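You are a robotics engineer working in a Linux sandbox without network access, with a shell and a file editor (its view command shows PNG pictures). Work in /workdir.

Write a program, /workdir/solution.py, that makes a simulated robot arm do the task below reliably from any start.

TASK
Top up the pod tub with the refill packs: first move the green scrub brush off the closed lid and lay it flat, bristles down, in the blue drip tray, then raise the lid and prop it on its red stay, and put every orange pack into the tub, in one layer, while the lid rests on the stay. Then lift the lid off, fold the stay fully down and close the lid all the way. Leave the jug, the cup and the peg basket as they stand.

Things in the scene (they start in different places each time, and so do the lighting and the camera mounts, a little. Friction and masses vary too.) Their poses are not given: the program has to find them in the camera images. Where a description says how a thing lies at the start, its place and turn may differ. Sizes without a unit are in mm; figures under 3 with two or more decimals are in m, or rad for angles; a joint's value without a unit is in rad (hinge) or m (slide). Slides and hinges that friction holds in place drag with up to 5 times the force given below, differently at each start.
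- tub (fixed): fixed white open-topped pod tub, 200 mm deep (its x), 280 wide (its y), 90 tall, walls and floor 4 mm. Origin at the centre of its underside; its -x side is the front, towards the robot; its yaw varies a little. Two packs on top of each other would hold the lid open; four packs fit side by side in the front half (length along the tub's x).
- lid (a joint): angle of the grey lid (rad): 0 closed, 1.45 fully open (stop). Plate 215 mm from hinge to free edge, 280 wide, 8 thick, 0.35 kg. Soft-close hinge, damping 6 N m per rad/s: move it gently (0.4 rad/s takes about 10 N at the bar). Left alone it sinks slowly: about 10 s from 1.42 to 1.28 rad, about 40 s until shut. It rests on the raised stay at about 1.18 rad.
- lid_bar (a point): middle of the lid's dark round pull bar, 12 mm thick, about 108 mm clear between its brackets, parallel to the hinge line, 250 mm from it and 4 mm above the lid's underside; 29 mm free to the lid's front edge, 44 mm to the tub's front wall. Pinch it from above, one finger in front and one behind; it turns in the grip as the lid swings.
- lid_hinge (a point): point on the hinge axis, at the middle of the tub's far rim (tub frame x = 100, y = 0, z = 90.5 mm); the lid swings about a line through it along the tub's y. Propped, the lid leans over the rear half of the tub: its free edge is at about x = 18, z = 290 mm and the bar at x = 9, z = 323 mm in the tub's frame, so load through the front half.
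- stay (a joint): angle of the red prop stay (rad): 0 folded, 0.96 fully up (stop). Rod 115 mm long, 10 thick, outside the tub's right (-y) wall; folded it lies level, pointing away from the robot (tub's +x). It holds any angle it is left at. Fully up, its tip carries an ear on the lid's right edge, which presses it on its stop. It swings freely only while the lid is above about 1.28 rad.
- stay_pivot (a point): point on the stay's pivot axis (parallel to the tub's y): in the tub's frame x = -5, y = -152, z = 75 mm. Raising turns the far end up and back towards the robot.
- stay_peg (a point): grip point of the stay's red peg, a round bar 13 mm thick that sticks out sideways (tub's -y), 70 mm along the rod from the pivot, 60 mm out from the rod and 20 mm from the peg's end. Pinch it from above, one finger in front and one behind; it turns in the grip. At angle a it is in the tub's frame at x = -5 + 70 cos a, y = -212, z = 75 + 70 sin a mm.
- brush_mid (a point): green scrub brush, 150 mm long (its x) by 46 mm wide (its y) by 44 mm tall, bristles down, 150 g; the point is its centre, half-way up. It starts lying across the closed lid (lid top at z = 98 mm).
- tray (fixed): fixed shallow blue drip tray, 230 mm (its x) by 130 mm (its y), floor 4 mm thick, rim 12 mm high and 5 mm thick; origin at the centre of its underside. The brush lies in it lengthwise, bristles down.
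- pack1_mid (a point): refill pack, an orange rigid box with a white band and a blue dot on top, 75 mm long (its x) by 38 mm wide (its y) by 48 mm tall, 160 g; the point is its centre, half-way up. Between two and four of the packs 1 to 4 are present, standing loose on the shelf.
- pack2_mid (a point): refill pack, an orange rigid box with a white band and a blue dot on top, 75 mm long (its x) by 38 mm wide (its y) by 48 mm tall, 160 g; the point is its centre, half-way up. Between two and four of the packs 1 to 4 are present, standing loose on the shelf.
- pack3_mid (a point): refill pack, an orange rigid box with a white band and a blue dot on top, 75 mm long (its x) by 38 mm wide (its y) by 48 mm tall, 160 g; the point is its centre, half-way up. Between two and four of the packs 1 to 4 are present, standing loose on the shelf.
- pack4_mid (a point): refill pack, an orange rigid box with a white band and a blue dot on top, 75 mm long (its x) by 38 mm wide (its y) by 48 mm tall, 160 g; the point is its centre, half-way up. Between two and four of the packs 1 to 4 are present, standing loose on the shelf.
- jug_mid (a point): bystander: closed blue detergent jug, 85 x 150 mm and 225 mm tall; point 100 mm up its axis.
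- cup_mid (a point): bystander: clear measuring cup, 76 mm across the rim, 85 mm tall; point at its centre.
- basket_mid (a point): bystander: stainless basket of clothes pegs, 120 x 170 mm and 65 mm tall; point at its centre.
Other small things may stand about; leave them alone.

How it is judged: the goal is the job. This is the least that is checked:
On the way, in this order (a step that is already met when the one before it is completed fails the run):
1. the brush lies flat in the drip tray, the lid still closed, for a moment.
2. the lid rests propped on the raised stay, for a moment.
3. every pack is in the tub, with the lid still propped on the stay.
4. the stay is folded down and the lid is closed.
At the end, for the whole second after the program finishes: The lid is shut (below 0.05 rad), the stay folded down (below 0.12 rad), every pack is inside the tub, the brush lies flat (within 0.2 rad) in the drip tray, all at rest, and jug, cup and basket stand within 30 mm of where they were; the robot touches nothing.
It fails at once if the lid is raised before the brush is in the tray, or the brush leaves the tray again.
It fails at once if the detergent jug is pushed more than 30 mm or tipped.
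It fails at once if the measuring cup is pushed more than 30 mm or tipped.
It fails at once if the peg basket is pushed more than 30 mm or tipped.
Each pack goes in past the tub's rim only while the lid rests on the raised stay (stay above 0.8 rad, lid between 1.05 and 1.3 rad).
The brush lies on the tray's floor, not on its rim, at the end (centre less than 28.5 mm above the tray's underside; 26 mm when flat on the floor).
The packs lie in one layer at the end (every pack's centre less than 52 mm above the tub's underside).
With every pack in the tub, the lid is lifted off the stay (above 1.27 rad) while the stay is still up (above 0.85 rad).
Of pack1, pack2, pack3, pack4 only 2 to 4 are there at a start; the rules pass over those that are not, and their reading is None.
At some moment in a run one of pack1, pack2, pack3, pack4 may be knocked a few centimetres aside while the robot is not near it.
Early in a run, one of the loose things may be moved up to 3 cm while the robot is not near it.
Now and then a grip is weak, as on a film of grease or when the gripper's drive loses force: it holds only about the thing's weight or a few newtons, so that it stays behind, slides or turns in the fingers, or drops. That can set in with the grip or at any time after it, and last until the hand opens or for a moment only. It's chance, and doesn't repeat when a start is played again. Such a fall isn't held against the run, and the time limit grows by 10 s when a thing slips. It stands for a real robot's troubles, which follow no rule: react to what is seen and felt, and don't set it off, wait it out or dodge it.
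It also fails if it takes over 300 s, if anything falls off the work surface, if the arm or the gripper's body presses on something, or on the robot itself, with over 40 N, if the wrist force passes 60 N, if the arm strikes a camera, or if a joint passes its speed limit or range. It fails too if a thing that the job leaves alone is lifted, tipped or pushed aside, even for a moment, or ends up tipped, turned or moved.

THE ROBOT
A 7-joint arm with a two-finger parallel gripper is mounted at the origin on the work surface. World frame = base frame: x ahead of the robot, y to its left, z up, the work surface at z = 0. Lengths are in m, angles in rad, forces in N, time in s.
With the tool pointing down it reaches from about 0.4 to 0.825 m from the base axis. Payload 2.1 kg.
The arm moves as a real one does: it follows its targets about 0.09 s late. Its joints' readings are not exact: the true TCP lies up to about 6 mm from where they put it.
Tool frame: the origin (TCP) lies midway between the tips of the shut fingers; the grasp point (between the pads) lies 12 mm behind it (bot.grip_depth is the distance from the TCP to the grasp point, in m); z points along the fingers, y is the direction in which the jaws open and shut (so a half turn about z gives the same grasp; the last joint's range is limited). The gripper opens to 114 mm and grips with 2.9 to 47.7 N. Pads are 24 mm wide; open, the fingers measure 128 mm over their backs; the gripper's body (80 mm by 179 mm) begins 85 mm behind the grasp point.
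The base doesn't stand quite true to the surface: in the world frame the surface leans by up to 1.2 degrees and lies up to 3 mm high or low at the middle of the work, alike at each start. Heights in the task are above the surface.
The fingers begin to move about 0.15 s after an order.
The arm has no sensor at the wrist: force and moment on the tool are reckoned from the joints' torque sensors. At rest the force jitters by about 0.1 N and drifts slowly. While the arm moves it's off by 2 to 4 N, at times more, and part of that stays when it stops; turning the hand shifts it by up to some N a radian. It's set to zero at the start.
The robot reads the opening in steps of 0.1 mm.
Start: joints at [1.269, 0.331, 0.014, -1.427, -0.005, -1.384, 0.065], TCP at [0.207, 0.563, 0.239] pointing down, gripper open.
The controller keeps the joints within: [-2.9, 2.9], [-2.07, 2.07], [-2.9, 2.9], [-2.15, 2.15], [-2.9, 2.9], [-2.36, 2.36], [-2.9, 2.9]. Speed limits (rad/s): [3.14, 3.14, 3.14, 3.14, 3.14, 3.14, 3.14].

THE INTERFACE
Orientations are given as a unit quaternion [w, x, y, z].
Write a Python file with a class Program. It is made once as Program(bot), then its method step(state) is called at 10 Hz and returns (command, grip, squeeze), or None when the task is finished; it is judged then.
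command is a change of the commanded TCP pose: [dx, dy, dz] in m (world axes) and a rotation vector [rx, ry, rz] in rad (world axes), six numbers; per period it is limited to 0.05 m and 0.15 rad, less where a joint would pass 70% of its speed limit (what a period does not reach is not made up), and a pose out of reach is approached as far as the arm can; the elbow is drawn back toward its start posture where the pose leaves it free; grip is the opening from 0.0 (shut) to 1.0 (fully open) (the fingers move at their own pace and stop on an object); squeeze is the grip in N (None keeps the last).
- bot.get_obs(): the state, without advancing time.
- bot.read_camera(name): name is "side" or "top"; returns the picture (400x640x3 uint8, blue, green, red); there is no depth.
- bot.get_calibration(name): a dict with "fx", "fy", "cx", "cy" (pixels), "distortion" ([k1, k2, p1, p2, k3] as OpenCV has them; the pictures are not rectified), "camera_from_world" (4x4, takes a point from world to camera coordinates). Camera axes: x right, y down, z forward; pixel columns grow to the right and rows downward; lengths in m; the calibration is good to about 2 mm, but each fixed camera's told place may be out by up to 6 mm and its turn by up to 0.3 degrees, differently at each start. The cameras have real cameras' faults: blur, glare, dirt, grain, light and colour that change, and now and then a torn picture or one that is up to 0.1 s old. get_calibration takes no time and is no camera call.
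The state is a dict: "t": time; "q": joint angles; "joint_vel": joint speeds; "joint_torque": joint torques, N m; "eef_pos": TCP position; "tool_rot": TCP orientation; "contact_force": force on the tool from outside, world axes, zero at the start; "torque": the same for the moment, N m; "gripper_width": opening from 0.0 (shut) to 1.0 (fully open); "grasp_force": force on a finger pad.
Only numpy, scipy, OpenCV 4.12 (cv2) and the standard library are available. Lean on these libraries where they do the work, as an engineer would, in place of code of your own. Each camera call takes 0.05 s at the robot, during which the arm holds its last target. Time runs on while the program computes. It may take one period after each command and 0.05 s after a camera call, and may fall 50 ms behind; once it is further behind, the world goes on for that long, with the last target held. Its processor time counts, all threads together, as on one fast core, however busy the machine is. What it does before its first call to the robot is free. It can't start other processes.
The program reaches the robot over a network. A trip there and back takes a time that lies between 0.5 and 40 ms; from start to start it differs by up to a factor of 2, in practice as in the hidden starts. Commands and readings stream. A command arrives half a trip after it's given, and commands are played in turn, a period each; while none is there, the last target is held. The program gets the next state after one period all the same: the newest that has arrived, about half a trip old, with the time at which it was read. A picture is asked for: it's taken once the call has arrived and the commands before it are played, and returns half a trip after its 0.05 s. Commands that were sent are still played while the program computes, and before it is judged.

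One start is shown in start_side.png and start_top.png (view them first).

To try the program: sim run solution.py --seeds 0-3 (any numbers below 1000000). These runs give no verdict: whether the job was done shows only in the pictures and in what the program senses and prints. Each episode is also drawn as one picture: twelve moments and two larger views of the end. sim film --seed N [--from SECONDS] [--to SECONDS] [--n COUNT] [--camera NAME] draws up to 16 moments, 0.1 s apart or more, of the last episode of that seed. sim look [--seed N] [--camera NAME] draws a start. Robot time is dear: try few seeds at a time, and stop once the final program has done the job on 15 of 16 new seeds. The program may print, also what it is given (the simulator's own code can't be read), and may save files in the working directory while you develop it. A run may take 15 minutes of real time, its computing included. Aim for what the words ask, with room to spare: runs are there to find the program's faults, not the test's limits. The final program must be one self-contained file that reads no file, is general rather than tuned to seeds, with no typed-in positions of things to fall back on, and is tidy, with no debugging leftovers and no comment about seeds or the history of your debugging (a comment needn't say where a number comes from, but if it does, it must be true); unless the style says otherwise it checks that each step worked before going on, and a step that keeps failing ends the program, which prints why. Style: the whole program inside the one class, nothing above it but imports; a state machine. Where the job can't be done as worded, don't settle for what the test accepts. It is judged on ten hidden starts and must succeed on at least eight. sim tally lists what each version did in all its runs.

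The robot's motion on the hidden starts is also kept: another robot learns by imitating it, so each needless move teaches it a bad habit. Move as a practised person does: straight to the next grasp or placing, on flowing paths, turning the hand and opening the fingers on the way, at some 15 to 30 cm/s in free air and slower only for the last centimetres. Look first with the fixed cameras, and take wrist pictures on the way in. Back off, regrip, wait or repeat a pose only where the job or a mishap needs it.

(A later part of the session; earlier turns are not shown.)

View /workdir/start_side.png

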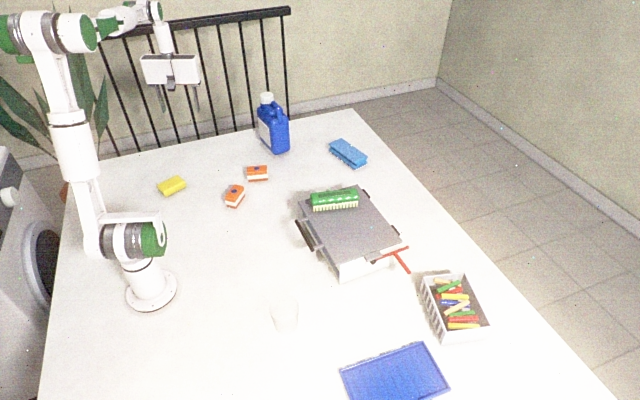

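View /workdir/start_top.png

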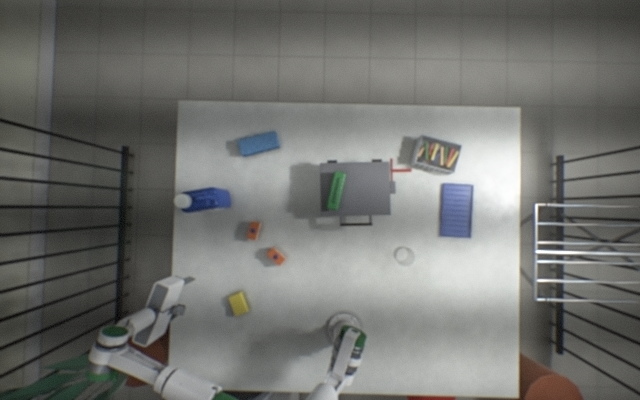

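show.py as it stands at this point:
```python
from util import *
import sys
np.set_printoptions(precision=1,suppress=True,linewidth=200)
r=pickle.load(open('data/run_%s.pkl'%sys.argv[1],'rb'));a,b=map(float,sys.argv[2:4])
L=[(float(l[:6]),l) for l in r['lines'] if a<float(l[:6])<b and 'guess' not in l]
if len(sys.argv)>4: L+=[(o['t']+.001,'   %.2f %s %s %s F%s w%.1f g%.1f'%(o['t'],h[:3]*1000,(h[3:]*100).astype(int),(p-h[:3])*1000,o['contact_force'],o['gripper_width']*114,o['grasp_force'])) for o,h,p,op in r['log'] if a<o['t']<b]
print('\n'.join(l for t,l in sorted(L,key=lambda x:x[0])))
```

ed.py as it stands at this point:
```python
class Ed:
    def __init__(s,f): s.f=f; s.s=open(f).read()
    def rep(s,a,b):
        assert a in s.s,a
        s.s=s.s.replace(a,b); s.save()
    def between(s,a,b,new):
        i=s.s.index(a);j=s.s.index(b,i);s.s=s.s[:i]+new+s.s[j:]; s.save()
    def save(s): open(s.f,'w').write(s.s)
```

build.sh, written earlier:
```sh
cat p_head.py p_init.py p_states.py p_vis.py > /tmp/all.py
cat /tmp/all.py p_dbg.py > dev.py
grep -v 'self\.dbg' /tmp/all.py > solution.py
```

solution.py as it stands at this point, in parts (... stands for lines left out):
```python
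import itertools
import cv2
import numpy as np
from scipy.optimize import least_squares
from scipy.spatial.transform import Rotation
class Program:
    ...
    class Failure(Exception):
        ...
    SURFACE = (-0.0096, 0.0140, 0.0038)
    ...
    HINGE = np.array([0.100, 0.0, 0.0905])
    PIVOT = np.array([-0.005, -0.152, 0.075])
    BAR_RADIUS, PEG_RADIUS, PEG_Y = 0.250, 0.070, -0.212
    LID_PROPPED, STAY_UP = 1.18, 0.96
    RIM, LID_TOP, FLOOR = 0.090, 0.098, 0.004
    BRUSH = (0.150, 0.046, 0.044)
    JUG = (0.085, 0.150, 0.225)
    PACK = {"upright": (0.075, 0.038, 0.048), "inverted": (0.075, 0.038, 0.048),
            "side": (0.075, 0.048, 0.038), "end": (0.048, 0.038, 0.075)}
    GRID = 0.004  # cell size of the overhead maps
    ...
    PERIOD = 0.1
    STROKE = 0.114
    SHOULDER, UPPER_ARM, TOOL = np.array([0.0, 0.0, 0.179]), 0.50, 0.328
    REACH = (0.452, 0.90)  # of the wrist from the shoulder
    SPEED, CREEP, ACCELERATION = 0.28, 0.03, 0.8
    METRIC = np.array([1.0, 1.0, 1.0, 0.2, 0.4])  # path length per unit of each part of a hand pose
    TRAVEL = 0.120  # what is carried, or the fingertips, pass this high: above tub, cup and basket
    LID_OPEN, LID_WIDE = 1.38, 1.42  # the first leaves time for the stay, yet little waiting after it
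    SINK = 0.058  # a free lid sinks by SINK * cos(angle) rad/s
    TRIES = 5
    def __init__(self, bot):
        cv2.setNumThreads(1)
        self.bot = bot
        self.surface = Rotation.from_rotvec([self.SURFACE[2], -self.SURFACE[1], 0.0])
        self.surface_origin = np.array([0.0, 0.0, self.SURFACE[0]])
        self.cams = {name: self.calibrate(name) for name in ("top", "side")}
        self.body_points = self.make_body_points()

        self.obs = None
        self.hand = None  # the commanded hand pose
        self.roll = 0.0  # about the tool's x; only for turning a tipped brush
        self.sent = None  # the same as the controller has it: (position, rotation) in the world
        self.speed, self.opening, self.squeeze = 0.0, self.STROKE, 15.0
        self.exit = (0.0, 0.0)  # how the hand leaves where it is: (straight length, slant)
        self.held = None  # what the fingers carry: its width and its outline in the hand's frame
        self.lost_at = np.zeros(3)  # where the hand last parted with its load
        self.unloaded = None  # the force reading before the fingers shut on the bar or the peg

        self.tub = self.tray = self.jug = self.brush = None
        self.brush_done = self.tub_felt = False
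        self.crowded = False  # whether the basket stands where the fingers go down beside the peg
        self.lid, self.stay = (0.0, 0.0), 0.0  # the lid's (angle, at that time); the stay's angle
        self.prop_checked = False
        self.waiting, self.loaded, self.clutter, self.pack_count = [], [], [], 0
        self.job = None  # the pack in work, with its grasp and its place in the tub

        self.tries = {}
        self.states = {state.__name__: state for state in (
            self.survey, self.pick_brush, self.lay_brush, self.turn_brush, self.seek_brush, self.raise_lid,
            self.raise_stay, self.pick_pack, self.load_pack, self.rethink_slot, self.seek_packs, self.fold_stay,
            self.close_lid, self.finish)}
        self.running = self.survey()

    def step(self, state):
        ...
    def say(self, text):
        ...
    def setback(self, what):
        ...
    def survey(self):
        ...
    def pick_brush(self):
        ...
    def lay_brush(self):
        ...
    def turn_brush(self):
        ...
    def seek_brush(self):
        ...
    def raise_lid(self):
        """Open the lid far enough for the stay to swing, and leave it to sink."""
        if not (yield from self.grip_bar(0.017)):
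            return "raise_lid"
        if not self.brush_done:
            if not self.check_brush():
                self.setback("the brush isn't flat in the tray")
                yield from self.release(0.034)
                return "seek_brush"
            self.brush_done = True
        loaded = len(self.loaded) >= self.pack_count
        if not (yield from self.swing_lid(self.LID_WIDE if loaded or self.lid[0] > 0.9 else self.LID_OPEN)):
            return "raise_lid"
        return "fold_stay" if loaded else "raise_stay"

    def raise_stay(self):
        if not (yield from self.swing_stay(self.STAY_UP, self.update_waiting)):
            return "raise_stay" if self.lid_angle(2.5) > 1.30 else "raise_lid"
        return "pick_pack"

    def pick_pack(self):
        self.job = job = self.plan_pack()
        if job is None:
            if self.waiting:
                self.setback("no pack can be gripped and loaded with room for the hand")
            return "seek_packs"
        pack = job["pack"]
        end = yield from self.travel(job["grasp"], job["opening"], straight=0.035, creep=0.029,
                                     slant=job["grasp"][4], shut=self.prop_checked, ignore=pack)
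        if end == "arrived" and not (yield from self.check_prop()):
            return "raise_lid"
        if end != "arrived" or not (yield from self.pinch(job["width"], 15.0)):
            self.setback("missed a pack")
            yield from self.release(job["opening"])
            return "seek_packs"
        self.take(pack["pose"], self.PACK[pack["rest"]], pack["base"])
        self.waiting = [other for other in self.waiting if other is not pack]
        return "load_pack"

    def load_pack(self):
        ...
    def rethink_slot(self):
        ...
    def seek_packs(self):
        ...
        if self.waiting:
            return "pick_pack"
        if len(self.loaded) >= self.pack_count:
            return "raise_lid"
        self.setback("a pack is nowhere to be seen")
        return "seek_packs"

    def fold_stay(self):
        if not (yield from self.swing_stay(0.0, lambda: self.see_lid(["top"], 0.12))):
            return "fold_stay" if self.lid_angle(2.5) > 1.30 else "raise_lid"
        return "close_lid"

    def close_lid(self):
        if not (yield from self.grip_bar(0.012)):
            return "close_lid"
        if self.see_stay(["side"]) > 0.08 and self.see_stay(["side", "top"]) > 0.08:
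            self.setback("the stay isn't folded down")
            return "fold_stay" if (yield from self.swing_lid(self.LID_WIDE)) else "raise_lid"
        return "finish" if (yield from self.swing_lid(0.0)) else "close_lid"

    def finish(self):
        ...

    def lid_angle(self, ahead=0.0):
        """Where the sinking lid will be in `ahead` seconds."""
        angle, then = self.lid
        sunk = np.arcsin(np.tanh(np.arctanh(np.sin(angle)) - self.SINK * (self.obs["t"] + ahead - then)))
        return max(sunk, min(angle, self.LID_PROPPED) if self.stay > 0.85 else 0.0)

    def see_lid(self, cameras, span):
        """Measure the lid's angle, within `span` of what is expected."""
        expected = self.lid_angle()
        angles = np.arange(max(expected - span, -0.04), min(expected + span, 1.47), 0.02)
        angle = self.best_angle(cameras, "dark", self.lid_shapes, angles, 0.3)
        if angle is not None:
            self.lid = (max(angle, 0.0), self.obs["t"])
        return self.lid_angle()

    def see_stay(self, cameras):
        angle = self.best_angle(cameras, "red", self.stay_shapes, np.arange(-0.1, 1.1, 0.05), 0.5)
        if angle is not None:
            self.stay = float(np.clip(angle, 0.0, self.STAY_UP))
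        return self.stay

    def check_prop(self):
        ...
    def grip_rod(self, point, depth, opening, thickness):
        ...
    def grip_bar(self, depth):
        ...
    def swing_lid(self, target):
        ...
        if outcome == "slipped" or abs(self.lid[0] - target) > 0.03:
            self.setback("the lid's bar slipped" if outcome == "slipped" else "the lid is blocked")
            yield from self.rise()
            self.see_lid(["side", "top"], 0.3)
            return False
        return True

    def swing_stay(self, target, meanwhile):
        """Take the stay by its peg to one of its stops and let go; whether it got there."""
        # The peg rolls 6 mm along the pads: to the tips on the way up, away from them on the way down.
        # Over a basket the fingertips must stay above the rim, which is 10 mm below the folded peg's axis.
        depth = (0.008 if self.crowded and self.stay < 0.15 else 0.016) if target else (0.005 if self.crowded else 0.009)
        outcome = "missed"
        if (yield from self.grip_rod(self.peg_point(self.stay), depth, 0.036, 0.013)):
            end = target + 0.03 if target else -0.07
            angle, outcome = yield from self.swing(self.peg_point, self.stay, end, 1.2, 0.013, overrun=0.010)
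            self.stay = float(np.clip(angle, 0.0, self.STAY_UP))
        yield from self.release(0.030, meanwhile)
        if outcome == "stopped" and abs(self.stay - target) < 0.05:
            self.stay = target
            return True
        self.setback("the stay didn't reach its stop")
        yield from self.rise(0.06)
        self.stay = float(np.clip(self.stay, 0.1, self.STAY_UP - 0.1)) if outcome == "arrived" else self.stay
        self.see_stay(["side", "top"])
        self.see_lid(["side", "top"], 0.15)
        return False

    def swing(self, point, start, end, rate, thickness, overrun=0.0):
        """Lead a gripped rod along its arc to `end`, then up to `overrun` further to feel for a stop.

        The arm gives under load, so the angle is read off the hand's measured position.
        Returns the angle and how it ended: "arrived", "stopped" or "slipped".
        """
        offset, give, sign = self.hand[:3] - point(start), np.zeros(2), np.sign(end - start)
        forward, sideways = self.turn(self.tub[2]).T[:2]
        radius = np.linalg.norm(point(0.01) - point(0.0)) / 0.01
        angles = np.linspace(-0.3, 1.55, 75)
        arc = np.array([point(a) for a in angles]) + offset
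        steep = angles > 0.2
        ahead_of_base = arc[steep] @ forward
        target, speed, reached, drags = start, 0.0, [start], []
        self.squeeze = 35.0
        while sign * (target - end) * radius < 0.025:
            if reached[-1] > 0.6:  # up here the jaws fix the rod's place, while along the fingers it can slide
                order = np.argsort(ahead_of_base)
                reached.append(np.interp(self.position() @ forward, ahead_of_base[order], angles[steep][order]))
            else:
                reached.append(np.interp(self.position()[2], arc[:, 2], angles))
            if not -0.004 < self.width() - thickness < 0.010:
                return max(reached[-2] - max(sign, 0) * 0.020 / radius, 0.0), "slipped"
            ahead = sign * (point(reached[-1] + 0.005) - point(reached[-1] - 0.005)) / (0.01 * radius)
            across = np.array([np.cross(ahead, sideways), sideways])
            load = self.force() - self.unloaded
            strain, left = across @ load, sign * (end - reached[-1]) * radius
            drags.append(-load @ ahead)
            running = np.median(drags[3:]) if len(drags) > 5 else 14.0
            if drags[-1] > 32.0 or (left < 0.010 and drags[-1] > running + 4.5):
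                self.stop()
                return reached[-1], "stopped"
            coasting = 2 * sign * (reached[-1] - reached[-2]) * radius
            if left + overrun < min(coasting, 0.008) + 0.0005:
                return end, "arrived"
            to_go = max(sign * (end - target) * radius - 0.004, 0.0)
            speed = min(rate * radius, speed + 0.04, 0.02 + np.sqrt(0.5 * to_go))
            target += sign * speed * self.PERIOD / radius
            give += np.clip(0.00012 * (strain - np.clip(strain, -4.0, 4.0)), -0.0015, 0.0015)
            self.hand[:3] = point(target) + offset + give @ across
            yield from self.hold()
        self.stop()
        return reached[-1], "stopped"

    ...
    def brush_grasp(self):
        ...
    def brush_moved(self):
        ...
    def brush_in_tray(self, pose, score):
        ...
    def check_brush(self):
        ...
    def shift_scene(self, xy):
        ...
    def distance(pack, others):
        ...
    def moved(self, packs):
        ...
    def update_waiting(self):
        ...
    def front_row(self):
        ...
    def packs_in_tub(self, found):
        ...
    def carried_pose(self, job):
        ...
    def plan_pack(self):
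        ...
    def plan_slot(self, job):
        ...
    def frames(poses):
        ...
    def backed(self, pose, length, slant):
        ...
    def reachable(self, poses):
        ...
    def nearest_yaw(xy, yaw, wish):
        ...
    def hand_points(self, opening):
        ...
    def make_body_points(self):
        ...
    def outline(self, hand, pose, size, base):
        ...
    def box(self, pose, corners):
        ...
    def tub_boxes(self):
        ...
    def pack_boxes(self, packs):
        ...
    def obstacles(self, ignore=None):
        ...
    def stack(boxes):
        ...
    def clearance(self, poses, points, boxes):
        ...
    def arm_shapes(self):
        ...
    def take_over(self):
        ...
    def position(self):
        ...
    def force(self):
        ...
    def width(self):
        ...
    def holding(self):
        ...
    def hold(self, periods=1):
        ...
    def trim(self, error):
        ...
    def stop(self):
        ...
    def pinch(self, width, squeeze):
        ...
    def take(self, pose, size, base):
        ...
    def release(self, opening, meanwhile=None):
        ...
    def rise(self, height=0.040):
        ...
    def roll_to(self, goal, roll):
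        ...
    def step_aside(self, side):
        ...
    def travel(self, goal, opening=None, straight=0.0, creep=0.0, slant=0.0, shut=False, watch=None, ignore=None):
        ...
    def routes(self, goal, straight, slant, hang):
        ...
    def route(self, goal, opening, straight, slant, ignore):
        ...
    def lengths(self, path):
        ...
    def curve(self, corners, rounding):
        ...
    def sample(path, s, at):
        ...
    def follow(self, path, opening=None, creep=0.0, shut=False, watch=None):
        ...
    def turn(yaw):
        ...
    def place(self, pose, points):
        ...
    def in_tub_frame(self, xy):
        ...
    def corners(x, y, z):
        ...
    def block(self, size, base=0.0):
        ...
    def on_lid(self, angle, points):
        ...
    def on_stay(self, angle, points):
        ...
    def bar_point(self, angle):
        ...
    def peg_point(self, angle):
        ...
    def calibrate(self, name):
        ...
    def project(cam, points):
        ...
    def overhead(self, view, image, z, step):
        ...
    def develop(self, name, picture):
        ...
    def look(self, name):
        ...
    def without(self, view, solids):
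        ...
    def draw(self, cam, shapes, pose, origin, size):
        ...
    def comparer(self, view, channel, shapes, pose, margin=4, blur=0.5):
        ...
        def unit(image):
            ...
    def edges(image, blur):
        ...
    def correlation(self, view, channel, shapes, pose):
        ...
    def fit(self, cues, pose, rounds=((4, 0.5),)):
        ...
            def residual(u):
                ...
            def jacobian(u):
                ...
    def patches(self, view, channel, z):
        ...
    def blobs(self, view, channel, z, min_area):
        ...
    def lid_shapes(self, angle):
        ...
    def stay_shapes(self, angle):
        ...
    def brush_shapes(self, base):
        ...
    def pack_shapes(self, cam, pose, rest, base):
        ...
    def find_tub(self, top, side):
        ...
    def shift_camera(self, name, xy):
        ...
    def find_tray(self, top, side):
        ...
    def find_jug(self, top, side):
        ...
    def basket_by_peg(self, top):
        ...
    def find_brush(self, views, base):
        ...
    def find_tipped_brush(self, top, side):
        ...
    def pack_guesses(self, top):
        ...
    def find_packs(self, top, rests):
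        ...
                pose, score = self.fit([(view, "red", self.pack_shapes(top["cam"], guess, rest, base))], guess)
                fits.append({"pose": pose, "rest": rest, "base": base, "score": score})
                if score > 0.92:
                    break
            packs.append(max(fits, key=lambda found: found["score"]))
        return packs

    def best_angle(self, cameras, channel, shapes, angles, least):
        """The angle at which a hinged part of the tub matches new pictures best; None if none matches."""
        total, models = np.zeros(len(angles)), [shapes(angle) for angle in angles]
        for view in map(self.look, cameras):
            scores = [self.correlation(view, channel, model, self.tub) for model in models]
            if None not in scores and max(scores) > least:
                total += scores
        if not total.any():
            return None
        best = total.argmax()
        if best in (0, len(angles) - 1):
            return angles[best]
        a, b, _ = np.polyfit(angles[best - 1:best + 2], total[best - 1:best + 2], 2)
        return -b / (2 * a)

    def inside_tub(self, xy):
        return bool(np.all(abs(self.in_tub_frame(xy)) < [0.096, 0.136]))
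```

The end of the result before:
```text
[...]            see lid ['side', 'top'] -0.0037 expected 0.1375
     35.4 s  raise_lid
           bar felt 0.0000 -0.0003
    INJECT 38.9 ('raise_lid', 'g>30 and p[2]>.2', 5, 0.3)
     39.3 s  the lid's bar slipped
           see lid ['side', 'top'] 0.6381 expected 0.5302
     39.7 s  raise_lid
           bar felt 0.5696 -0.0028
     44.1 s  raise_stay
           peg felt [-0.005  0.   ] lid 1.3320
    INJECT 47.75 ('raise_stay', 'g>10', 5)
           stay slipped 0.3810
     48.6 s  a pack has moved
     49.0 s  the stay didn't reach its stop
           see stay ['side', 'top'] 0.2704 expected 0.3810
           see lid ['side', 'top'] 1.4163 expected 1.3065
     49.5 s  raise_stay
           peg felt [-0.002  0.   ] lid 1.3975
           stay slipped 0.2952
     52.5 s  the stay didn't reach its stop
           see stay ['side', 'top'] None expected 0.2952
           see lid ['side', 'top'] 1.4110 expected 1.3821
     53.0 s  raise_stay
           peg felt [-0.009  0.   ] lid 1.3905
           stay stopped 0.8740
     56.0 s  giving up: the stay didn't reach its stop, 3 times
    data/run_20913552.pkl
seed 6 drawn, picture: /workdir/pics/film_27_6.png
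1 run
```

```bash
cd /workdir; python3 show.py 20913552 43.3 44.2 | cut -c1-150; python3 show.py 20913552 47.3 57 | grep -v -e cand -e refit| cut -c1-150;  python3 show.py 20913552 48.2 52.6 1 | grep F| awk 'NR%2'; sim film --seed 6 --from 47.6 --to 56 --n 16
```

```text
 43.35    swing 1.2480 1.1740 12.1000 [5.5 0.6] [0.6 0. ] 11.5000 35.0000
 43.45    swing 1.2900 1.2170 12.9000 [5.4 0.8] [0.8 0. ] 11.4000 35.0000
 43.55    swing 1.3320 1.2610 12.9000 [5.4 1.1] [0.9 0. ] 11.5000 35.0000
 43.65    swing 1.3650 1.3040 11.3000 [6.2 1.8] [1.1 0. ] 11.5000 35.0000
 43.75    swing 1.3730 1.3420 9.0000 [6.1 0.9] [1.4 0. ] 11.5000 35.0000
 43.85    swing 1.3810 1.3670 7.3000 [4.  1.3] [1.6 0. ] 11.5000 35.0000
 44.15 ## raise_stay
 44.15   route 0.0039 0.5540 top 0.3750
 47.55    centre -1.0000 22.0000 0.0000 [ 0.065 -0.212]
 47.65    centre -0.8000 11.5000 0.0000 [ 0.065 -0.212]
 47.75    centre -7.1000 -0.2000 15.0000 [ 0.06  -0.212]
 47.75 peg felt [-0.005  0.   ] lid 1.3320
 47.75    swing 0.0000 -0.0070 -4.0000 [7.1 4. ] [0. 0.] 12.8000 15.0000
 47.85    swing 0.0570 -0.0110 -5.7000 [5.7 2.6] [0.4 0. ] 12.5000 35.0000
 47.95    swing 0.1710 0.0010 2.6000 [0.2 0.8] [0.6 0. ] 13.5000 0.2000
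 48.05    swing 0.2910 0.1150 1.8000 [1.  1.1] [0.6 0. ] 17.9000 0.0000
 48.15    swing 0.4110 0.2410 4.2000 [-0.5  1.2] [0.6 0. ] 18.3000 1.3000
 48.25    swing 0.5310 0.3840 1.4000 [-0.1  0.2] [0.6 0. ] 18.5000 0.0000
 48.35    swing 0.6510 0.5350 1.3000 [-0.3  2.3] [0.6 0. ] 18.5000 0.0000
 48.45    swing 0.7710 0.6670 0.7000 [1.1 1.2] [0.6 0. ] 17.5000 0.0000
 48.55 stay slipped 0.3810
 48.65 ## a pack has moved
 49.02 ## the stay didn't reach its stop
 49.52    scores 22 0.9361
 49.52    scores 0 0.7160
 49.52 see stay ['side', 'top'] 0.2704 expected 0.3810
 49.52    scores 15 0
 49.52    scores 0 0.6994
 49.52 see lid ['side', 'top'] 1.4163 expected 1.3065
 49.52 ## raise_stay
 49.52   route 0.0036 0.1040 top 0.1730
 51.31    centre -2.2000 22.0000 0.0000 [ 0.063 -0.211]
 51.41    centre -1.2000 11.5000 0.0000 [ 0.063 -0.211]
 51.51    centre -4.1000 -0.9000 15.2000 [ 0.06  -0.211]
 51.51 peg felt [-0.002  0.   ] lid 1.3975
 51.51    swing 0.2700 0.2660 -5.7000 [ 2.6 -0.9] [0. 0.] 12.1000 15.2000
 51.61    swing 0.3280 0.2670 -6.0000 [3.  0.8] [0. 0.] 11.7000 34.8000
 51.71    swing 0.4420 0.2720 4.4000 [ 2.2 -0. ] [0. 0.] 11.7000 33.7000
 51.81    swing 0.5620 0.3560 8.7000 [ 0.2 -0.1] [0. 0.] 11.5000 33.4000
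 51.91    swing 0.6820 0.5190 7.0000 [-2.4 -0.9] [0. 0.] 10.8000 31.6000
 52.01    swing 0.8020 0.6690 7.6000 [-2.7 -1. ] [0. 0.] 10.2000 29.3000
 52.11    swing 0.9220 0.5810 6.7000 [-6.7 -1.8] [0. 0.] 9.1000 27.7000
 52.21 stay slipped 0.2952
 52.48 ## the stay didn't reach its stop
 52.98    scores 20 0.6454
 52.98    scores 0 0.4339
 52.98 see stay ['side', 'top'] None expected 0.2952
 52.98    scores 12 0
 52.98    scores 0 0.5952
 52.98 see lid ['side', 'top'] 1.4110 expected 1.3821
 52.98 ## raise_stay
 52.98   route 0.0036 0.1070 top 0.1770
 54.88    centre -1.5000 22.0000 0.0000 [ 0.062 -0.212]
 54.98    centre -7.9000 11.5000 3.7000 [ 0.058 -0.212]
 55.08    centre -14.5000 -1.1000 16.3000 [ 0.053 -0.212]
 55.08 peg felt [-0.009  0.   ] lid 1.3905
 55.08    swing 0.2950 0.2530 -6.5000 [13.3  5.8] [0. 0.] 11.9000 16.3000
 55.17    swing 0.3520 0.2450 0.4000 [3.1 1. ] [1.1 0.2] 11.7000 35.0000
 55.27    swing 0.4670 0.2760 8.8000 [1.8 0.6] [1.1 0.2] 11.7000 35.1000
 55.38    swing 0.5870 0.3770 12.4000 [1.1 0.1] [1.1 0.2] 11.7000 35.0000
 55.48    swing 0.7070 0.5100 12.0000 [ 5.8 -0.3] [1.1 0.2] 11.7000 35.0000
 55.58    swing 0.8270 0.6200 24.8000 [12.5 -2.3] [1.3 0.2] 11.7000 35.0000
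 55.67    swing 0.9420 0.8100 14.2000 [ 4.  -4.8] [2.4 0.2] 11.7000 35.0000
 55.77    swing 0.9710 0.8740 37.3000 [19.4 -4. ] [2.4 0.1] 11.7000 35.1000
 55.77 stay stopped 0.8740
 56.05 ## giving up: the stay didn't reach its stop, 3 times
   48.25 [ 616.5 -214.1  101.2] [155   0] [  6.7   1.  -16. ] F[-0.4 -0.1  0.2] w18.5 g0.0
   48.45 [ 604.9 -214.   113.1] [155   0] [ 14.2   0.4 -10.8] F[-1.4  1.   0.2] w17.5 g0.0
   48.65 [ 604.9 -214.   113.1] [155   0] [-0.1  0.4  0.3] F[-3.   1.   0.6] w0.9 g0.0
   49.12 [ 604.9 -214.   134.3] [155   0] [ -0.4  -0.2 -20.5] F[-1.2  0.5 -1.6] w29.9 g0.0
   49.32 [ 604.9 -214.   167.2] [155   0] [ -3.3   0.2 -35.6] F[-1.   1.2 -1.4] w30.0 g0.0
   49.52 [ 609.  -214.1  167.6] [155   0] [-5.4 -0.4 -2.1] F[-0.6  0.7 -0. ] w30.0 g0.0
   50.01 [ 628.8 -214.3  140.9] [155   0] [-19.7  -0.3  29.4] F[-2.8  0.2  1.5] w31.0 g0.0
   50.21 [ 633.4 -214.3  109.1] [155   0] [-5.5 -1.4 33.5] F[-2.  -0.8  0.8] w36.0 g0.0
   50.41 [ 633.4 -214.3   97.6] [155   0] [ 2.3 -1.4 14.4] F[-2.3  0.8  1.4] w36.0 g0.0
   50.61 [ 633.4 -214.3   91.7] [155   0] [-0.4 -0.4  6.7] F[-1.1 -0.6 -0.4] w36.0 g0.0
   50.81 [ 633.4 -214.3   85.8] [155   0] [-0.1 -0.1  6.7] F[-1.5  1.6  0.6] w36.0 g0.0
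   51.01 [ 633.4 -214.3   80.2] [155   0] [0.  0.3 6.2] F[-1.9  0.7 -0.9] w36.0 g0.0
   51.21 [ 633.4 -214.3   77.7] [155   0] [0.1 0.5 2.8] F[-1.1  0.4 -0.9] w36.0 g0.0
   51.41 [ 633.4 -214.3   77.7] [155   0] [0.2 0.8 0.1] F[-2.3  1.   0.5] w24.5 g0.0
   51.61 [ 627.2 -214.3   88.9] [155   0] [  4.1   0.7 -11.5] F[-5.5  1.3  4. ] w11.7 g34.8
   51.81 [ 618.3 -214.2  103.1] [155   0] [ 12.4   0.7 -19.7] F[ 1.8  0.2 -9.2] w11.5 g33.4
   52.01 [ 606.3 -214.   114.8] [155   0] [ 19.7   0.7 -12.4] F[ 5.7 -0.7 -5.2] w10.2 g29.3
   52.21 [ 603.3 -214.   117.3] [155   0] [ 4.9  2.4 -0.7] F[-5.2  0.4  0.7] w1.5 g0.0
   52.48 [ 603.3 -214.   124.1] [155   0] [-1.  -1.3 -6.5] F[-1.  -0.7  0.4] w8.9 g0.0
picture: /workdir/pics/part_5_6.png
```

```bash
cd /workdir; python3 show.py 20913552 34.9 39.8 | grep -e scores -e see; python3 - <<'E'
import pickle,glob,numpy as np
for f in sorted(glob.glob('data/run_*')):
    L=pickle.load(open(f,'rb'))['lines'];st=None;D={}
    for l in L:
        if '##' in l: st=l.split('## ')[1]
        if 'swing' in l and st in('raise_stay','fold_stay','raise_lid','close_lid'):
            w=l.split()
            if w[4][0]!='[': D.setdefault(st,[]).append(float(w[4]))
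    print(f,{k:(np.median(v).round(1).item(),max(v)) for k,v in D.items()},[l.split('scores')[1].strip() for l in L if 'scores' in l][-1:])
E
```

```text
 35.35    scores 0 0.5526
 35.35    scores 0 0.1587
 35.35 see lid ['side', 'top'] -0.0037 expected 0.1375
 39.70    scores 0 0.3994
 39.70    scores 0 0.3956
 39.70 see lid ['side', 'top'] 0.6381 expected 0.5302
data/run_19016750.pkl {} ['[0.517]']
data/run_19375299.pkl {'raise_lid': (12.3, 14.2), 'raise_stay': (6.9, 9.1), 'fold_stay': (6.2, 7.2), 'close_lid': (9.4, 13.5)} ['[0.514]']
data/run_19383007.pkl {'raise_lid': (11.8, 13.5), 'raise_stay': (8.2, 9.7), 'fold_stay': (6.6, 9.1), 'close_lid': (9.8, 12.0)} ['[0.528]']
data/run_19740347.pkl {'raise_lid': (12.8, 15.5), 'raise_stay': (13.0, 20.8), 'fold_stay': (11.8, 17.7), 'close_lid': (11.7, 13.1)} ['[0.408]']
data/run_19743788.pkl {'raise_lid': (12.8, 14.7), 'raise_stay': (9.2, 15.9), 'fold_stay': (9.3, 15.3), 'close_lid': (9.4, 10.9)} ['[0.391]']
data/run_19759335.pkl {'raise_lid': (13.2, 16.1), 'raise_stay': (11.9, 20.0), 'fold_stay': (9.0, 18.3), 'close_lid': (10.7, 12.5)} ['[0.482]']
data/run_19789685.pkl {'raise_lid': (13.2, 15.5), 'raise_stay': (12.4, 19.6), 'fold_stay': (9.9, 18.9), 'close_lid': (9.8, 12.6)} ['[0.378]']
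data/run_20184896.pkl {'raise_lid': (13.1, 15.8), 'raise_stay': (9.2, 17.8), 'fold_stay': (9.9, 23.1), 'close_lid': (9.9, 13.5)} ['[0.372]']
data/run_20367365.pkl {'raise_lid': (12.6, 15.3), 'raise_stay': (13.4, 20.3), 'fold_stay': (10.9, 20.2), 'close_lid': (11.5, 14.0)} ['[0.485]']
data/run_20471370.pkl {} []
data/run_20589793.pkl {} []
data/run_20736436.pkl {} []
data/run_20913552.pkl {'raise_lid': (11.6, 15.0), 'raise_stay': (4.2, 37.3)} ['0 0.5952']
```

```bash
cd /workdir; python3 - <<'E'
from ed import Ed
import re
e=Ed('p_vis.py')
e.between("    def best_angle(","    def inside_tub",'''    def best_angle(self, channel, shapes, angles, least):
        """The angle at which a hinged part of the tub best matches a new side picture; None if it can't be told."""
        side = self.look("side")
        scores = [self.correlation(side, channel, shapes(angle), self.tub) for angle in angles]
        self.dbg('   scores', scores.count(None), max(s or 0 for s in scores), v=1)
        if None in scores or max(scores) < least:
            return None
        best = int(np.argmax(scores))
        if best in (0, len(angles) - 1):
            return angles[best]
        a, b, _ = np.polyfit(angles[best - 1:best + 2], scores[best - 1:best + 2], 2)
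        return -b / (2 * a)

''')
e=Ed('p_states.py')
e.s=re.sub(r'see_lid\(\[[^\]]*\], ','see_lid(',e.s);e.s=re.sub(r'see_stay\(\[[^\]]*\]\)','see_stay()',e.s)
e.rep("def see_lid(self, cameras, span)","def see_lid(self, span)");e.rep("def see_stay(self, cameras)","def see_stay(self)")
e.rep("best_angle(cameras, ","best_angle(");e.rep("', cameras, angle","', angle")
e.between("    def raise_stay(","    def pick_pack",'''    def raise_stay(self):
        return "pick_pack" if (yield from self.swing_stay(self.STAY_UP)) else "raise_lid"

''')
e.between("    def fold_stay(","    def close_lid",'''    def fold_stay(self):
        return "close_lid" if (yield from self.swing_stay(0.0)) else "raise_lid"

''')
e.rep("def swing_stay(self, target, meanwhile):","def swing_stay(self, target):")
e.rep("self.release(0.030, meanwhile)","self.release(0.030, self.update_waiting)")
e.between('''        self.setback("the stay didn't reach its stop")''',"    def swing(",'''        self.setback("the stay didn't reach its stop")
        self.stay_unsure = True
        return False

''')
e.rep('''        loaded = len(self.loaded) >= self.pack_count
''','''        if self.stay_unsure:
            self.see_stay()
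        loaded = len(self.loaded) >= self.pack_count
''')
e.rep('''            self.stay = float(np.clip(angle, 0.0, self.STAY_UP))
        return self.stay''','''            self.stay, self.stay_unsure = float(np.clip(angle, 0.0, self.STAY_UP)), False
        return self.stay''')
e.rep("if drags[-1] > 32.0 or (left < 0.010 and drags[-1] > running + 4.5):","if drags[-1] > running + (4.5 if left < 0.010 else 12.0):")
e.rep("if len(drags) > 5 else 14.0","if len(drags) > 5 else 18.0")
e=Ed('p_init.py');e.rep("self.prop_checked = False","self.stay_unsure = self.prop_checked = False")
E
sh build.sh; sed -n 1,520p solution.py
```

```text
import itertools

import cv2
import numpy as np
from scipy.optimize import least_squares
from scipy.spatial.transform import Rotation


class Program:
    """Tops up the pod tub.

    A state machine: each state is a generator method that yields one command
    per period and returns the name of the next state.

    Lengths are in m, in a frame like the world's whose z = 0 is the work
    surface. A thing's pose is (x, y, yaw). A hand pose is (x, y, z, yaw, lean)
    of the fingertips; lean tips the wrist about the jaw axis, to the tool's -x.
    """

    class Failure(Exception):
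        """The job can't go on; the message says why."""

    # The work surface in the world frame, measured by touching it with the fingertips:
    # z = SURFACE[0] + SURFACE[1] * x + SURFACE[2] * y.
    SURFACE = (-0.0096, 0.0140, 0.0038)

    # Sizes from the task's description.
    HINGE = np.array([0.100, 0.0, 0.0905])
    PIVOT = np.array([-0.005, -0.152, 0.075])
    BAR_RADIUS, PEG_RADIUS, PEG_Y = 0.250, 0.070, -0.212
    LID_PROPPED, STAY_UP = 1.18, 0.96
    RIM, LID_TOP, FLOOR = 0.090, 0.098, 0.004
    BRUSH = (0.150, 0.046, 0.044)
    JUG = (0.085, 0.150, 0.225)
    PACK = {"upright": (0.075, 0.038, 0.048), "inverted": (0.075, 0.038, 0.048),
            "side": (0.075, 0.048, 0.038), "end": (0.048, 0.038, 0.075)}

    GRID = 0.004  # cell size of the overhead maps

    # The arm and the hand.
    PERIOD = 0.1
    STROKE = 0.114
    SHOULDER, UPPER_ARM, TOOL = np.array([0.0, 0.0, 0.179]), 0.50, 0.328
    REACH = (0.452, 0.90)  # of the wrist from the shoulder
    SPEED, CREEP, ACCELERATION = 0.28, 0.03, 0.8
    METRIC = np.array([1.0, 1.0, 1.0, 0.2, 0.4])  # path length per unit of each part of a hand pose
    TRAVEL = 0.120  # what is carried, or the fingertips, pass this high: above tub, cup and basket

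    LID_OPEN, LID_WIDE = 1.38, 1.42  # the first leaves time for the stay, yet little waiting after it
    SINK = 0.058  # a free lid sinks by SINK * cos(angle) rad/s
    TRIES = 5

    def __init__(self, bot):
        cv2.setNumThreads(1)
        self.bot = bot
        self.surface = Rotation.from_rotvec([self.SURFACE[2], -self.SURFACE[1], 0.0])
        self.surface_origin = np.array([0.0, 0.0, self.SURFACE[0]])
        self.cams = {name: self.calibrate(name) for name in ("top", "side")}
        self.body_points = self.make_body_points()

        self.obs = None
        self.hand = None  # the commanded hand pose
        self.roll = 0.0  # about the tool's x; only for turning a tipped brush
        self.sent = None  # the same as the controller has it: (position, rotation) in the world
        self.speed, self.opening, self.squeeze = 0.0, self.STROKE, 15.0
        self.exit = (0.0, 0.0)  # how the hand leaves where it is: (straight length, slant)
        self.held = None  # what the fingers carry: its width and its outline in the hand's frame
        self.lost_at = np.zeros(3)  # where the hand last parted with its load
        self.unloaded = None  # the force reading before the fingers shut on the bar or the peg

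        self.tub = self.tray = self.jug = self.brush = None
        self.brush_done = self.tub_felt = False
        self.crowded = False  # whether the basket stands where the fingers go down beside the peg
        self.lid, self.stay = (0.0, 0.0), 0.0  # the lid's (angle, at that time); the stay's angle
        self.stay_unsure = self.prop_checked = False
        self.waiting, self.loaded, self.clutter, self.pack_count = [], [], [], 0
        self.job = None  # the pack in work, with its grasp and its place in the tub

        self.tries = {}
        self.states = {state.__name__: state for state in (
            self.survey, self.pick_brush, self.lay_brush, self.turn_brush, self.seek_brush, self.raise_lid,
            self.raise_stay, self.pick_pack, self.load_pack, self.rethink_slot, self.seek_packs, self.fold_stay,
            self.close_lid, self.finish)}
        self.running = self.survey()

    def step(self, state):
        self.obs = state
        while True:
            try:
                return next(self.running)
            except StopIteration as end:
                self.say(end.value)
                if end.value == "done":
                    return None
                self.running = self.states[end.value]()
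            except self.Failure as why:
                self.say(f"giving up: {why}")
                return None

    def say(self, text):
        print(f"{self.obs['t']:5.1f} s  {text}")

    def setback(self, what):
        """Report a step that didn't work; give up if it keeps happening."""
        self.tries[what] = self.tries.get(what, 0) + 1
        if self.tries[what] >= self.TRIES:
            raise self.Failure(f"{what}, {self.TRIES} times")
        self.say(what)

    # ------------------------------------------------------------------ states

    def survey(self):
        """Find everything while the arm is out of the way."""
        top, side = (self.develop(name, np.sort([self.bot.read_camera(name) for _ in range(3)], 0)[1])
                     for name in ("top", "side"))
        self.take_over()
        self.tub = self.find_tub(top, side)
        self.tray = self.find_tray(top, side)
        missing = "tub" if self.tub is None else "tray" if self.tray is None else None
        if not missing:
            self.jug = self.find_jug(top, side)
            pose, score = self.find_brush([top, side], self.LID_TOP)
            self.brush = {"pose": pose, "base": self.LID_TOP}
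            found = self.find_packs(top, ("upright",))
            self.waiting = [pack for pack in found if pack["score"] > 0.85]
            self.pack_count = len(self.waiting)
            missing = "jug" if self.jug is None else "brush" if score < 0.75 else "packs" if self.pack_count < 2 else None
        if missing:
            self.setback(f"can't find the {missing}")
            yield from self.hold(3)
            return "survey"
        self.crowded = self.basket_by_peg(top)
        self.clutter = [pack["pose"] for pack in found if pack["score"] < 0.8]
        self.take_over()
        self.say(f"{self.pack_count} packs to load")
        return "pick_brush"

    def pick_brush(self):
        end = yield from self.travel(self.brush_grasp(), 0.080, straight=0.040, creep=0.028, shut=True,
                                     watch=(0.17, self.brush_moved))
        if end == "warned":
            self.say("the brush has moved")
            end = yield from self.travel(self.brush_grasp(), 0.080, straight=0.040, creep=0.028, shut=True)
        if end != "arrived" or not (yield from self.pinch(self.BRUSH[1], 20.0)):
            self.setback("missed the brush")
            yield from self.release(0.080)
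            return "seek_brush"
        self.take(self.brush["pose"], self.BRUSH, self.brush["base"])
        return "turn_brush" if "bristles" in self.brush else "lay_brush"

    def lay_brush(self):
        yaw = self.nearest_yaw(self.tray, self.tray[2], self.hand[3])
        goal = np.array([*self.tray[:2], self.FLOOR + self.hand[2] - self.brush["base"] - 0.001, yaw, 0.0])
        self.brush = None
        while (yield from self.travel(goal, straight=0.030, creep=0.010)) != "dropped":
            if np.linalg.norm((self.hand - goal)[:2]) < 0.010:  # down, or the brush hangs low and has touched down
                yield from self.release(0.070)
                self.brush = {"pose": np.array([*goal[:2], yaw]), "base": self.FLOOR, "fresh": True}
                return "raise_lid"
            self.setback("the brush caught on something")
        self.setback("the brush slipped from the fingers")
        return "seek_brush"

    def turn_brush(self):
        """Give a tipped brush a quarter turn: set it on an edge on the lid, rolled well over, and let it fall."""
        self.setback("the brush isn't on its bristles")
        side = self.brush["bristles"] * np.sign(np.cos(self.hand[3] - self.brush["pose"][2]))
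        hang, roll = self.hand[2] - self.brush["base"], 1.0
        self.brush = None
        start = np.array([*self.tub[:2], self.LID_TOP + hang + 0.030, self.tub[2], 0.0])
        if (yield from self.travel(start)) != "arrived":
            yield from self.release(0.070)
            return "seek_brush"
        down = start - [0, 0, 0.028 + hang * (1 - np.cos(roll)) - 0.023 * np.sin(roll), 0, 0]
        yield from self.roll_to(down, -side * roll)
        yield from self.hold(2)
        yield from self.release(self.width() + 0.006)
        # Drawn away level, the upper finger pushes the brush on over its edge.
        clear = down + [*self.turn(self.tub[2]) @ [0.0, side * 0.05, 0.0], 0, 0]
        yield from self.follow(self.curve([down, clear], []), creep=0.05)
        yield from self.roll_to(clear + [0, 0, 0.06, 0, 0], 0.0)
        return "seek_brush"

    def seek_brush(self):
        """After a mishap: find the brush again, stepping aside if the arm hides it."""
        self.held = self.brush = None
        yield from self.rise()
        for aside in (False, True):
            if aside:
                yield from self.step_aside(+1)
            yield from self.hold(2)
            views = [self.look("side"), self.look("top")]
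            fits = [(*self.find_brush(order, base), base) for order in (views, views[::-1]) for base in (self.LID_TOP, 0.002)]
            pose, score, base = max(fits, key=lambda found: found[1])
            if score > 0.915:
                self.brush = {"pose": pose, "base": base}
                return "raise_lid" if base < 0.05 and self.brush_in_tray(pose, score) else "pick_brush"
        self.brush = self.find_tipped_brush(*views[::-1])
        if self.brush:
            return "pick_brush"
        self.setback("can't find the brush")
        return "seek_brush"

    def raise_lid(self):
        """Open the lid far enough for the stay to swing, and leave it to sink."""
        if not (yield from self.grip_bar(0.017)):
            return "raise_lid"
        if not self.brush_done:
            if not self.check_brush():
                self.setback("the brush isn't flat in the tray")
                yield from self.release(0.034)
                return "seek_brush"
            self.brush_done = True
        if self.stay_unsure:
            self.see_stay()
        loaded = len(self.loaded) >= self.pack_count
        if not (yield from self.swing_lid(self.LID_WIDE if loaded or self.lid[0] > 0.9 else self.LID_OPEN)):
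            return "raise_lid"
        return "fold_stay" if loaded else "raise_stay"

    def raise_stay(self):
        return "pick_pack" if (yield from self.swing_stay(self.STAY_UP)) else "raise_lid"

    def pick_pack(self):
        self.job = job = self.plan_pack()
        if job is None:
            if self.waiting:
                self.setback("no pack can be gripped and loaded with room for the hand")
            return "seek_packs"
        pack = job["pack"]
        end = yield from self.travel(job["grasp"], job["opening"], straight=0.035, creep=0.029,
                                     slant=job["grasp"][4], shut=self.prop_checked, ignore=pack)
        if end == "arrived" and not (yield from self.check_prop()):
            return "raise_lid"
        if end != "arrived" or not (yield from self.pinch(job["width"], 15.0)):
            self.setback("missed a pack")
            yield from self.release(job["opening"])
            return "seek_packs"
        self.take(pack["pose"], self.PACK[pack["rest"]], pack["base"])
        self.waiting = [other for other in self.waiting if other is not pack]
        return "load_pack"

    def load_pack(self):
        job, pack = self.job, self.job["pack"]
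        watch = None if job.get("rethought") else (0.18, lambda: self.moved(self.front_row()))
        end = yield from self.travel(job["slot"], straight=0.075, creep=0.010, slant=job["slant"], watch=watch)
        if end == "dropped":
            self.setback("a pack slipped from the fingers")
            if np.linalg.norm(self.lost_at - job["grasp"][:3]) < 0.055 and not pack.get("stayed"):
                self.waiting.append(dict(pack, stayed=True))
                return "pick_pack"
            return "seek_packs"
        short = np.linalg.norm((self.hand - job["slot"])[:3])
        if end == "warned":
            self.say("a pack has moved in the tub")
            return "rethink_slot"
        if short > 0.023:
            self.setback("a pack caught on something on its way in")
            job["caution"] += 0.006
            yield from self.step_aside(+1)
            return "rethink_slot"
        self.loaded.append(dict(pack, pose=self.carried_pose(job), base=self.FLOOR))
        self.lost_at = self.hand[:3].copy()
        for what in ("missed a pack", "a pack slipped from the fingers", "a pack caught on something on its way in"):
            self.tries.pop(what, None)
        yield from self.release(job["width"] + 0.008, self.update_waiting)
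        if short > 0.012 and len(self.loaded) > 1:
            self.say("the pack touched down early")
            return "seek_packs"
        return "raise_lid" if len(self.loaded) >= self.pack_count else "pick_pack"

    def rethink_slot(self):
        """With a pack in the fingers: see how the others lie in the tub now, and find it a new place."""
        self.speed, self.job["rethought"] = 0.0, True
        yield from self.hold(2)
        inside = self.packs_in_tub(self.find_packs(self.look("top"), tuple(self.PACK)))
        if not self.holding():
            return "seek_packs"
        if len(inside) < len(self.loaded) and abs(self.in_tub_frame(self.hand)[1]) < 0.2:
            yield from self.step_aside(+1)
            return "rethink_slot"
        self.loaded = inside[:len(self.loaded)] + self.loaded[len(inside):]
        _, self.job["slot"], self.job["slant"] = self.plan_slot(self.job)
        if self.job["slot"] is None:
            self.setback("no room in the tub for the pack")
            return "rethink_slot"
        return "load_pack"

    def seek_packs(self):
        """After a mishap: step aside and take stock of the packs, in the tub and outside it."""
        self.held = None
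        yield from self.step_aside(-1)
        yield from self.hold(2)
        found = self.find_packs(self.look("top"), tuple(self.PACK))
        self.waiting = [pack for pack in found if not self.inside_tub(pack["pose"]) and pack["score"] > 0.75]
        inside, due = self.packs_in_tub(found), max(self.pack_count - len(self.waiting), 0)
        clear = [pack for pack in inside if pack["score"] > 0.85]
        if len(clear) < due and due > 1 and inside and self.tries.get("a pack may lie on another", 0) < 2:
            self.setback("a pack may lie on another")
            strays = [pack for pack in inside if self.distance(pack, self.loaded) > 0.006] or inside
            stray = max(strays, key=lambda pack: pack["score"] - np.linalg.norm(pack["pose"][:2] - self.lost_at[:2]))
            self.waiting.append(dict(stray, rest="upright", base=0.036, stayed=True))
            self.loaded = self.loaded[:due - 1]
            return "pick_pack"
        self.loaded = inside[:due]
        self.say(f"{len(self.loaded)} in the tub, {len(self.waiting)} outside")
        if self.waiting:
            return "pick_pack"
        if len(self.loaded) >= self.pack_count:
            return "raise_lid"
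        self.setback("a pack is nowhere to be seen")
        return "seek_packs"

    def fold_stay(self):
        return "close_lid" if (yield from self.swing_stay(0.0)) else "raise_lid"

    def close_lid(self):
        if not (yield from self.grip_bar(0.012)):
            return "close_lid"
        if self.see_stay() > 0.08 and self.see_stay() > 0.08:
            self.setback("the stay isn't folded down")
            return "fold_stay" if (yield from self.swing_lid(self.LID_WIDE)) else "raise_lid"
        return "finish" if (yield from self.swing_lid(0.0)) else "close_lid"

    def finish(self):
        yield from self.rise()
        if self.see_lid(0.2) > 0.04 and self.see_lid(0.4) > 0.04:
            self.setback("the lid isn't shut")
            return "close_lid"
        return "done"

    # ------------------------------------------------------------------ lid and stay

    def lid_angle(self, ahead=0.0):
        """Where the sinking lid will be in `ahead` seconds."""
        angle, then = self.lid
        sunk = np.arcsin(np.tanh(np.arctanh(np.sin(angle)) - self.SINK * (self.obs["t"] + ahead - then)))
        return max(sunk, min(angle, self.LID_PROPPED) if self.stay > 0.85 else 0.0)

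    def see_lid(self, span):
        """Measure the lid's angle, within `span` of what is expected."""
        expected = self.lid_angle()
        angles = np.arange(max(expected - span, -0.04), min(expected + span, 1.47), 0.02)
        angle = self.best_angle("dark", self.lid_shapes, angles, 0.3)
        if angle is not None:
            self.lid = (max(angle, 0.0), self.obs["t"])
        return self.lid_angle()

    def see_stay(self):
        angle = self.best_angle("red", self.stay_shapes, np.arange(-0.1, 1.1, 0.05), 0.5)
        if angle is not None:
            self.stay, self.stay_unsure = float(np.clip(angle, 0.0, self.STAY_UP)), False
        return self.stay

    def check_prop(self):
        """Before the first pack goes in: see that the stay is up, and wait until the lid is all but on it."""
        if self.prop_checked:
            return True
        if self.see_stay() < 0.85 and self.see_stay() < 0.85:
            self.setback("the stay isn't up")
            self.see_lid(0.3)
            return False
        start, before = self.obs["t"], np.inf
        while True:
            angle = self.see_lid(0.14)
            at_rest = abs(angle - before) < 0.003 and angle < self.LID_PROPPED + 0.07
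            if at_rest or angle < self.LID_PROPPED + 0.04:
                self.lid, self.prop_checked = (angle, self.obs["t"]), True
                return True
            if self.obs["t"] > start + 25:
                raise self.Failure("the lid doesn't come down on the stay")
            before = angle
            yield from self.hold(int(np.clip((angle - self.LID_PROPPED - 0.035) / 0.002, 4, 20)))

    def grip_rod(self, point, depth, opening, thickness):
        """Pinch the bar or the peg from above, and let it draw the hand to its middle."""
        goal = np.array([*point - [0.0, 0.0, depth], self.tub[2] + np.pi / 2, 0.0])
        creep = depth + 0.008
        if (yield from self.travel(goal, opening, straight=creep + 0.008, creep=creep, shut=True)) != "arrived":
            return False
        along = self.turn(self.tub[2])[:, 0]
        self.squeeze, self.unloaded = 15.0, self.force()
        for _ in range(20):
            yield from self.hold()
            push, gap = (self.force() - self.unloaded) @ along, self.width() - thickness
            gripped = gap < 0.001 and self.obs["grasp_force"] > 2.0
            if gap < -0.005:
                return False
            if gripped or abs(push) > 3.0:
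                self.hand[:3] += along * ((self.position() - self.hand[:3]) @ along)
            if gripped:
                return True
        return False

    def grip_bar(self, depth):
        """Pinch the lid's bar, `depth` up the fingers, and take its place from the hand; whether it is gripped."""
        lead = 1.2 + np.linalg.norm(self.bar_point(self.lid_angle()) - self.hand[:3]) / 0.17
        angle = self.lid_angle(lead)
        probe = (0.0, -0.008, 0.008, 0.0, 0.0)[self.tries.get("missed the lid's bar", 0)]
        point = self.bar_point(angle) + probe * self.turn(self.tub[2])[:, 0]
        opening = 0.034 if angle < 0.7 else 0.050
        if not (yield from self.grip_rod(point, depth, opening, 0.012)):
            self.setback("missed the lid's bar")
            yield from self.release(opening)
            yield from self.rise()
            self.see_lid(0.4)
            return False
        self.tries.pop("missed the lid's bar", None)
        x = self.in_tub_frame(self.hand)[0]
        if angle > 0.7:
            angle = np.arccos((self.HINGE[0] - x) / self.BAR_RADIUS) - 0.004 / self.BAR_RADIUS
        elif not self.tub_felt:
            self.shift_scene(self.turn(self.tub[2])[:2, 0] * (x - self.in_tub_frame(self.bar_point(angle))[0]))
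        self.lid, self.tub_felt = (angle, self.obs["t"]), True
        return True

    def swing_lid(self, target):
        """Take the gripped lid to an angle and let go; whether it got there."""
        # On the way down the bar rolls up the pads, so the hand has to go a little further.
        angle, outcome = yield from self.swing(self.bar_point, self.lid[0], target or -0.015, 0.42, 0.012)
        self.lid = (max(angle, 0.0), self.obs["t"])
        yield from self.release(0.034)
        if outcome == "slipped" or abs(self.lid[0] - target) > 0.03:
            self.setback("the lid's bar slipped" if outcome == "slipped" else "the lid is blocked")
            yield from self.rise()
            self.see_lid(0.3)
            return False
        return True

    def swing_stay(self, target):
        """Take the stay by its peg to one of its stops and let go; whether it got there."""
        # The peg rolls 6 mm along the pads: to the tips on the way up, away from them on the way down.
        # Over a basket the fingertips must stay above the rim, which is 10 mm below the folded peg's axis.
        depth = (0.008 if self.crowded and self.stay < 0.15 else 0.016) if target else (0.005 if self.crowded else 0.009)
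        outcome = "missed"
        if (yield from self.grip_rod(self.peg_point(self.stay), depth, 0.036, 0.013)):
            end = target + 0.03 if target else -0.07
            angle, outcome = yield from self.swing(self.peg_point, self.stay, end, 1.2, 0.013, overrun=0.010)
            self.stay = float(np.clip(angle, 0.0, self.STAY_UP))
        yield from self.release(0.030, self.update_waiting)
        if outcome == "stopped" and abs(self.stay - target) < 0.05:
            self.stay = target
            return True
        self.setback("the stay didn't reach its stop")
        self.stay_unsure = True
        return False

    def swing(self, point, start, end, rate, thickness, overrun=0.0):
        """Lead a gripped rod along its arc to `end`, then up to `overrun` further to feel for a stop.

        The arm gives under load, so the angle is read off the hand's measured position.
        Returns the angle and how it ended: "arrived", "stopped" or "slipped".
        """
        offset, give, sign = self.hand[:3] - point(start), np.zeros(2), np.sign(end - start)
        forward, sideways = self.turn(self.tub[2]).T[:2]
        radius = np.linalg.norm(point(0.01) - point(0.0)) / 0.01
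        angles = np.linspace(-0.3, 1.55, 75)
        arc = np.array([point(a) for a in angles]) + offset
        steep = angles > 0.2
        ahead_of_base = arc[steep] @ forward
        target, speed, reached, drags = start, 0.0, [start], []
        self.squeeze = 35.0
        while sign * (target - end) * radius < 0.025:
            if reached[-1] > 0.6:  # up here the jaws fix the rod's place, while along the fingers it can slide
                order = np.argsort(ahead_of_base)
                reached.append(np.interp(self.position() @ forward, ahead_of_base[order], angles[steep][order]))
            else:
                reached.append(np.interp(self.position()[2], arc[:, 2], angles))
            if not -0.004 < self.width() - thickness < 0.010:
                return max(reached[-2] - max(sign, 0) * 0.020 / radius, 0.0), "slipped"
            ahead = sign * (point(reached[-1] + 0.005) - point(reached[-1] - 0.005)) / (0.01 * radius)
            across = np.array([np.cross(ahead, sideways), sideways])
            load = self.force() - self.unloaded
            strain, left = across @ load, sign * (end - reached[-1]) * radius
            drags.append(-load @ ahead)
            running = np.median(drags[3:]) if len(drags) > 5 else 18.0
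            if drags[-1] > running + (4.5 if left < 0.010 else 12.0):
                self.stop()
                return reached[-1], "stopped"
            coasting = 2 * sign * (reached[-1] - reached[-2]) * radius
            if left + overrun < min(coasting, 0.008) + 0.0005:
                return end, "arrived"
            to_go = max(sign * (end - target) * radius - 0.004, 0.0)
            speed = min(rate * radius, speed + 0.04, 0.02 + np.sqrt(0.5 * to_go))
            target += sign * speed * self.PERIOD / radius
            give += np.clip(0.00012 * (strain - np.clip(strain, -4.0, 4.0)), -0.0015, 0.0015)
            self.hand[:3] = point(target) + offset + give @ across
            yield from self.hold()
        self.stop()
        return reached[-1], "stopped"

    # ------------------------------------------------------------------ brush and packs

    def brush_grasp(self):
        pose = self.brush["pose"]
        laid = self.nearest_yaw(self.tray, self.tray[2], 0.0)
        yaw = self.nearest_yaw(pose, pose[2], (self.hand[3] + laid) / 2)
        return np.array([*pose[:2], self.brush["base"] + (0.026 if "bristles" in self.brush else 0.018), yaw, 0.0])

    def brush_moved(self):
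        """Whether two side pictures in a row show the brush somewhere else; if so, note where."""
        for _ in range(2):
            pose, score = self.find_brush([self.look("side")], self.brush["base"])
            if score < 0.9 or np.linalg.norm((pose - self.brush["pose"])[:2]) < 0.008:
                return False
        self.brush["pose"] = pose
        return True

    def brush_in_tray(self, pose, score):
        """Whether a brush that was found lies on its bristles, clear of the tray's rim."""
        if score < 0.91:
            return False
        outline = (self.place(pose, self.block(self.BRUSH)) - [*self.tray[:2], 0.0]) @ self.turn(self.tray[2])
        return bool(np.all(abs(outline[:, :2]) < [0.106, 0.056]))

    def check_brush(self):
        """Whether the brush is seen in the tray.

        Just laid, it is where the jaws left it, which tells how far the cameras are out sideways.
        """
```

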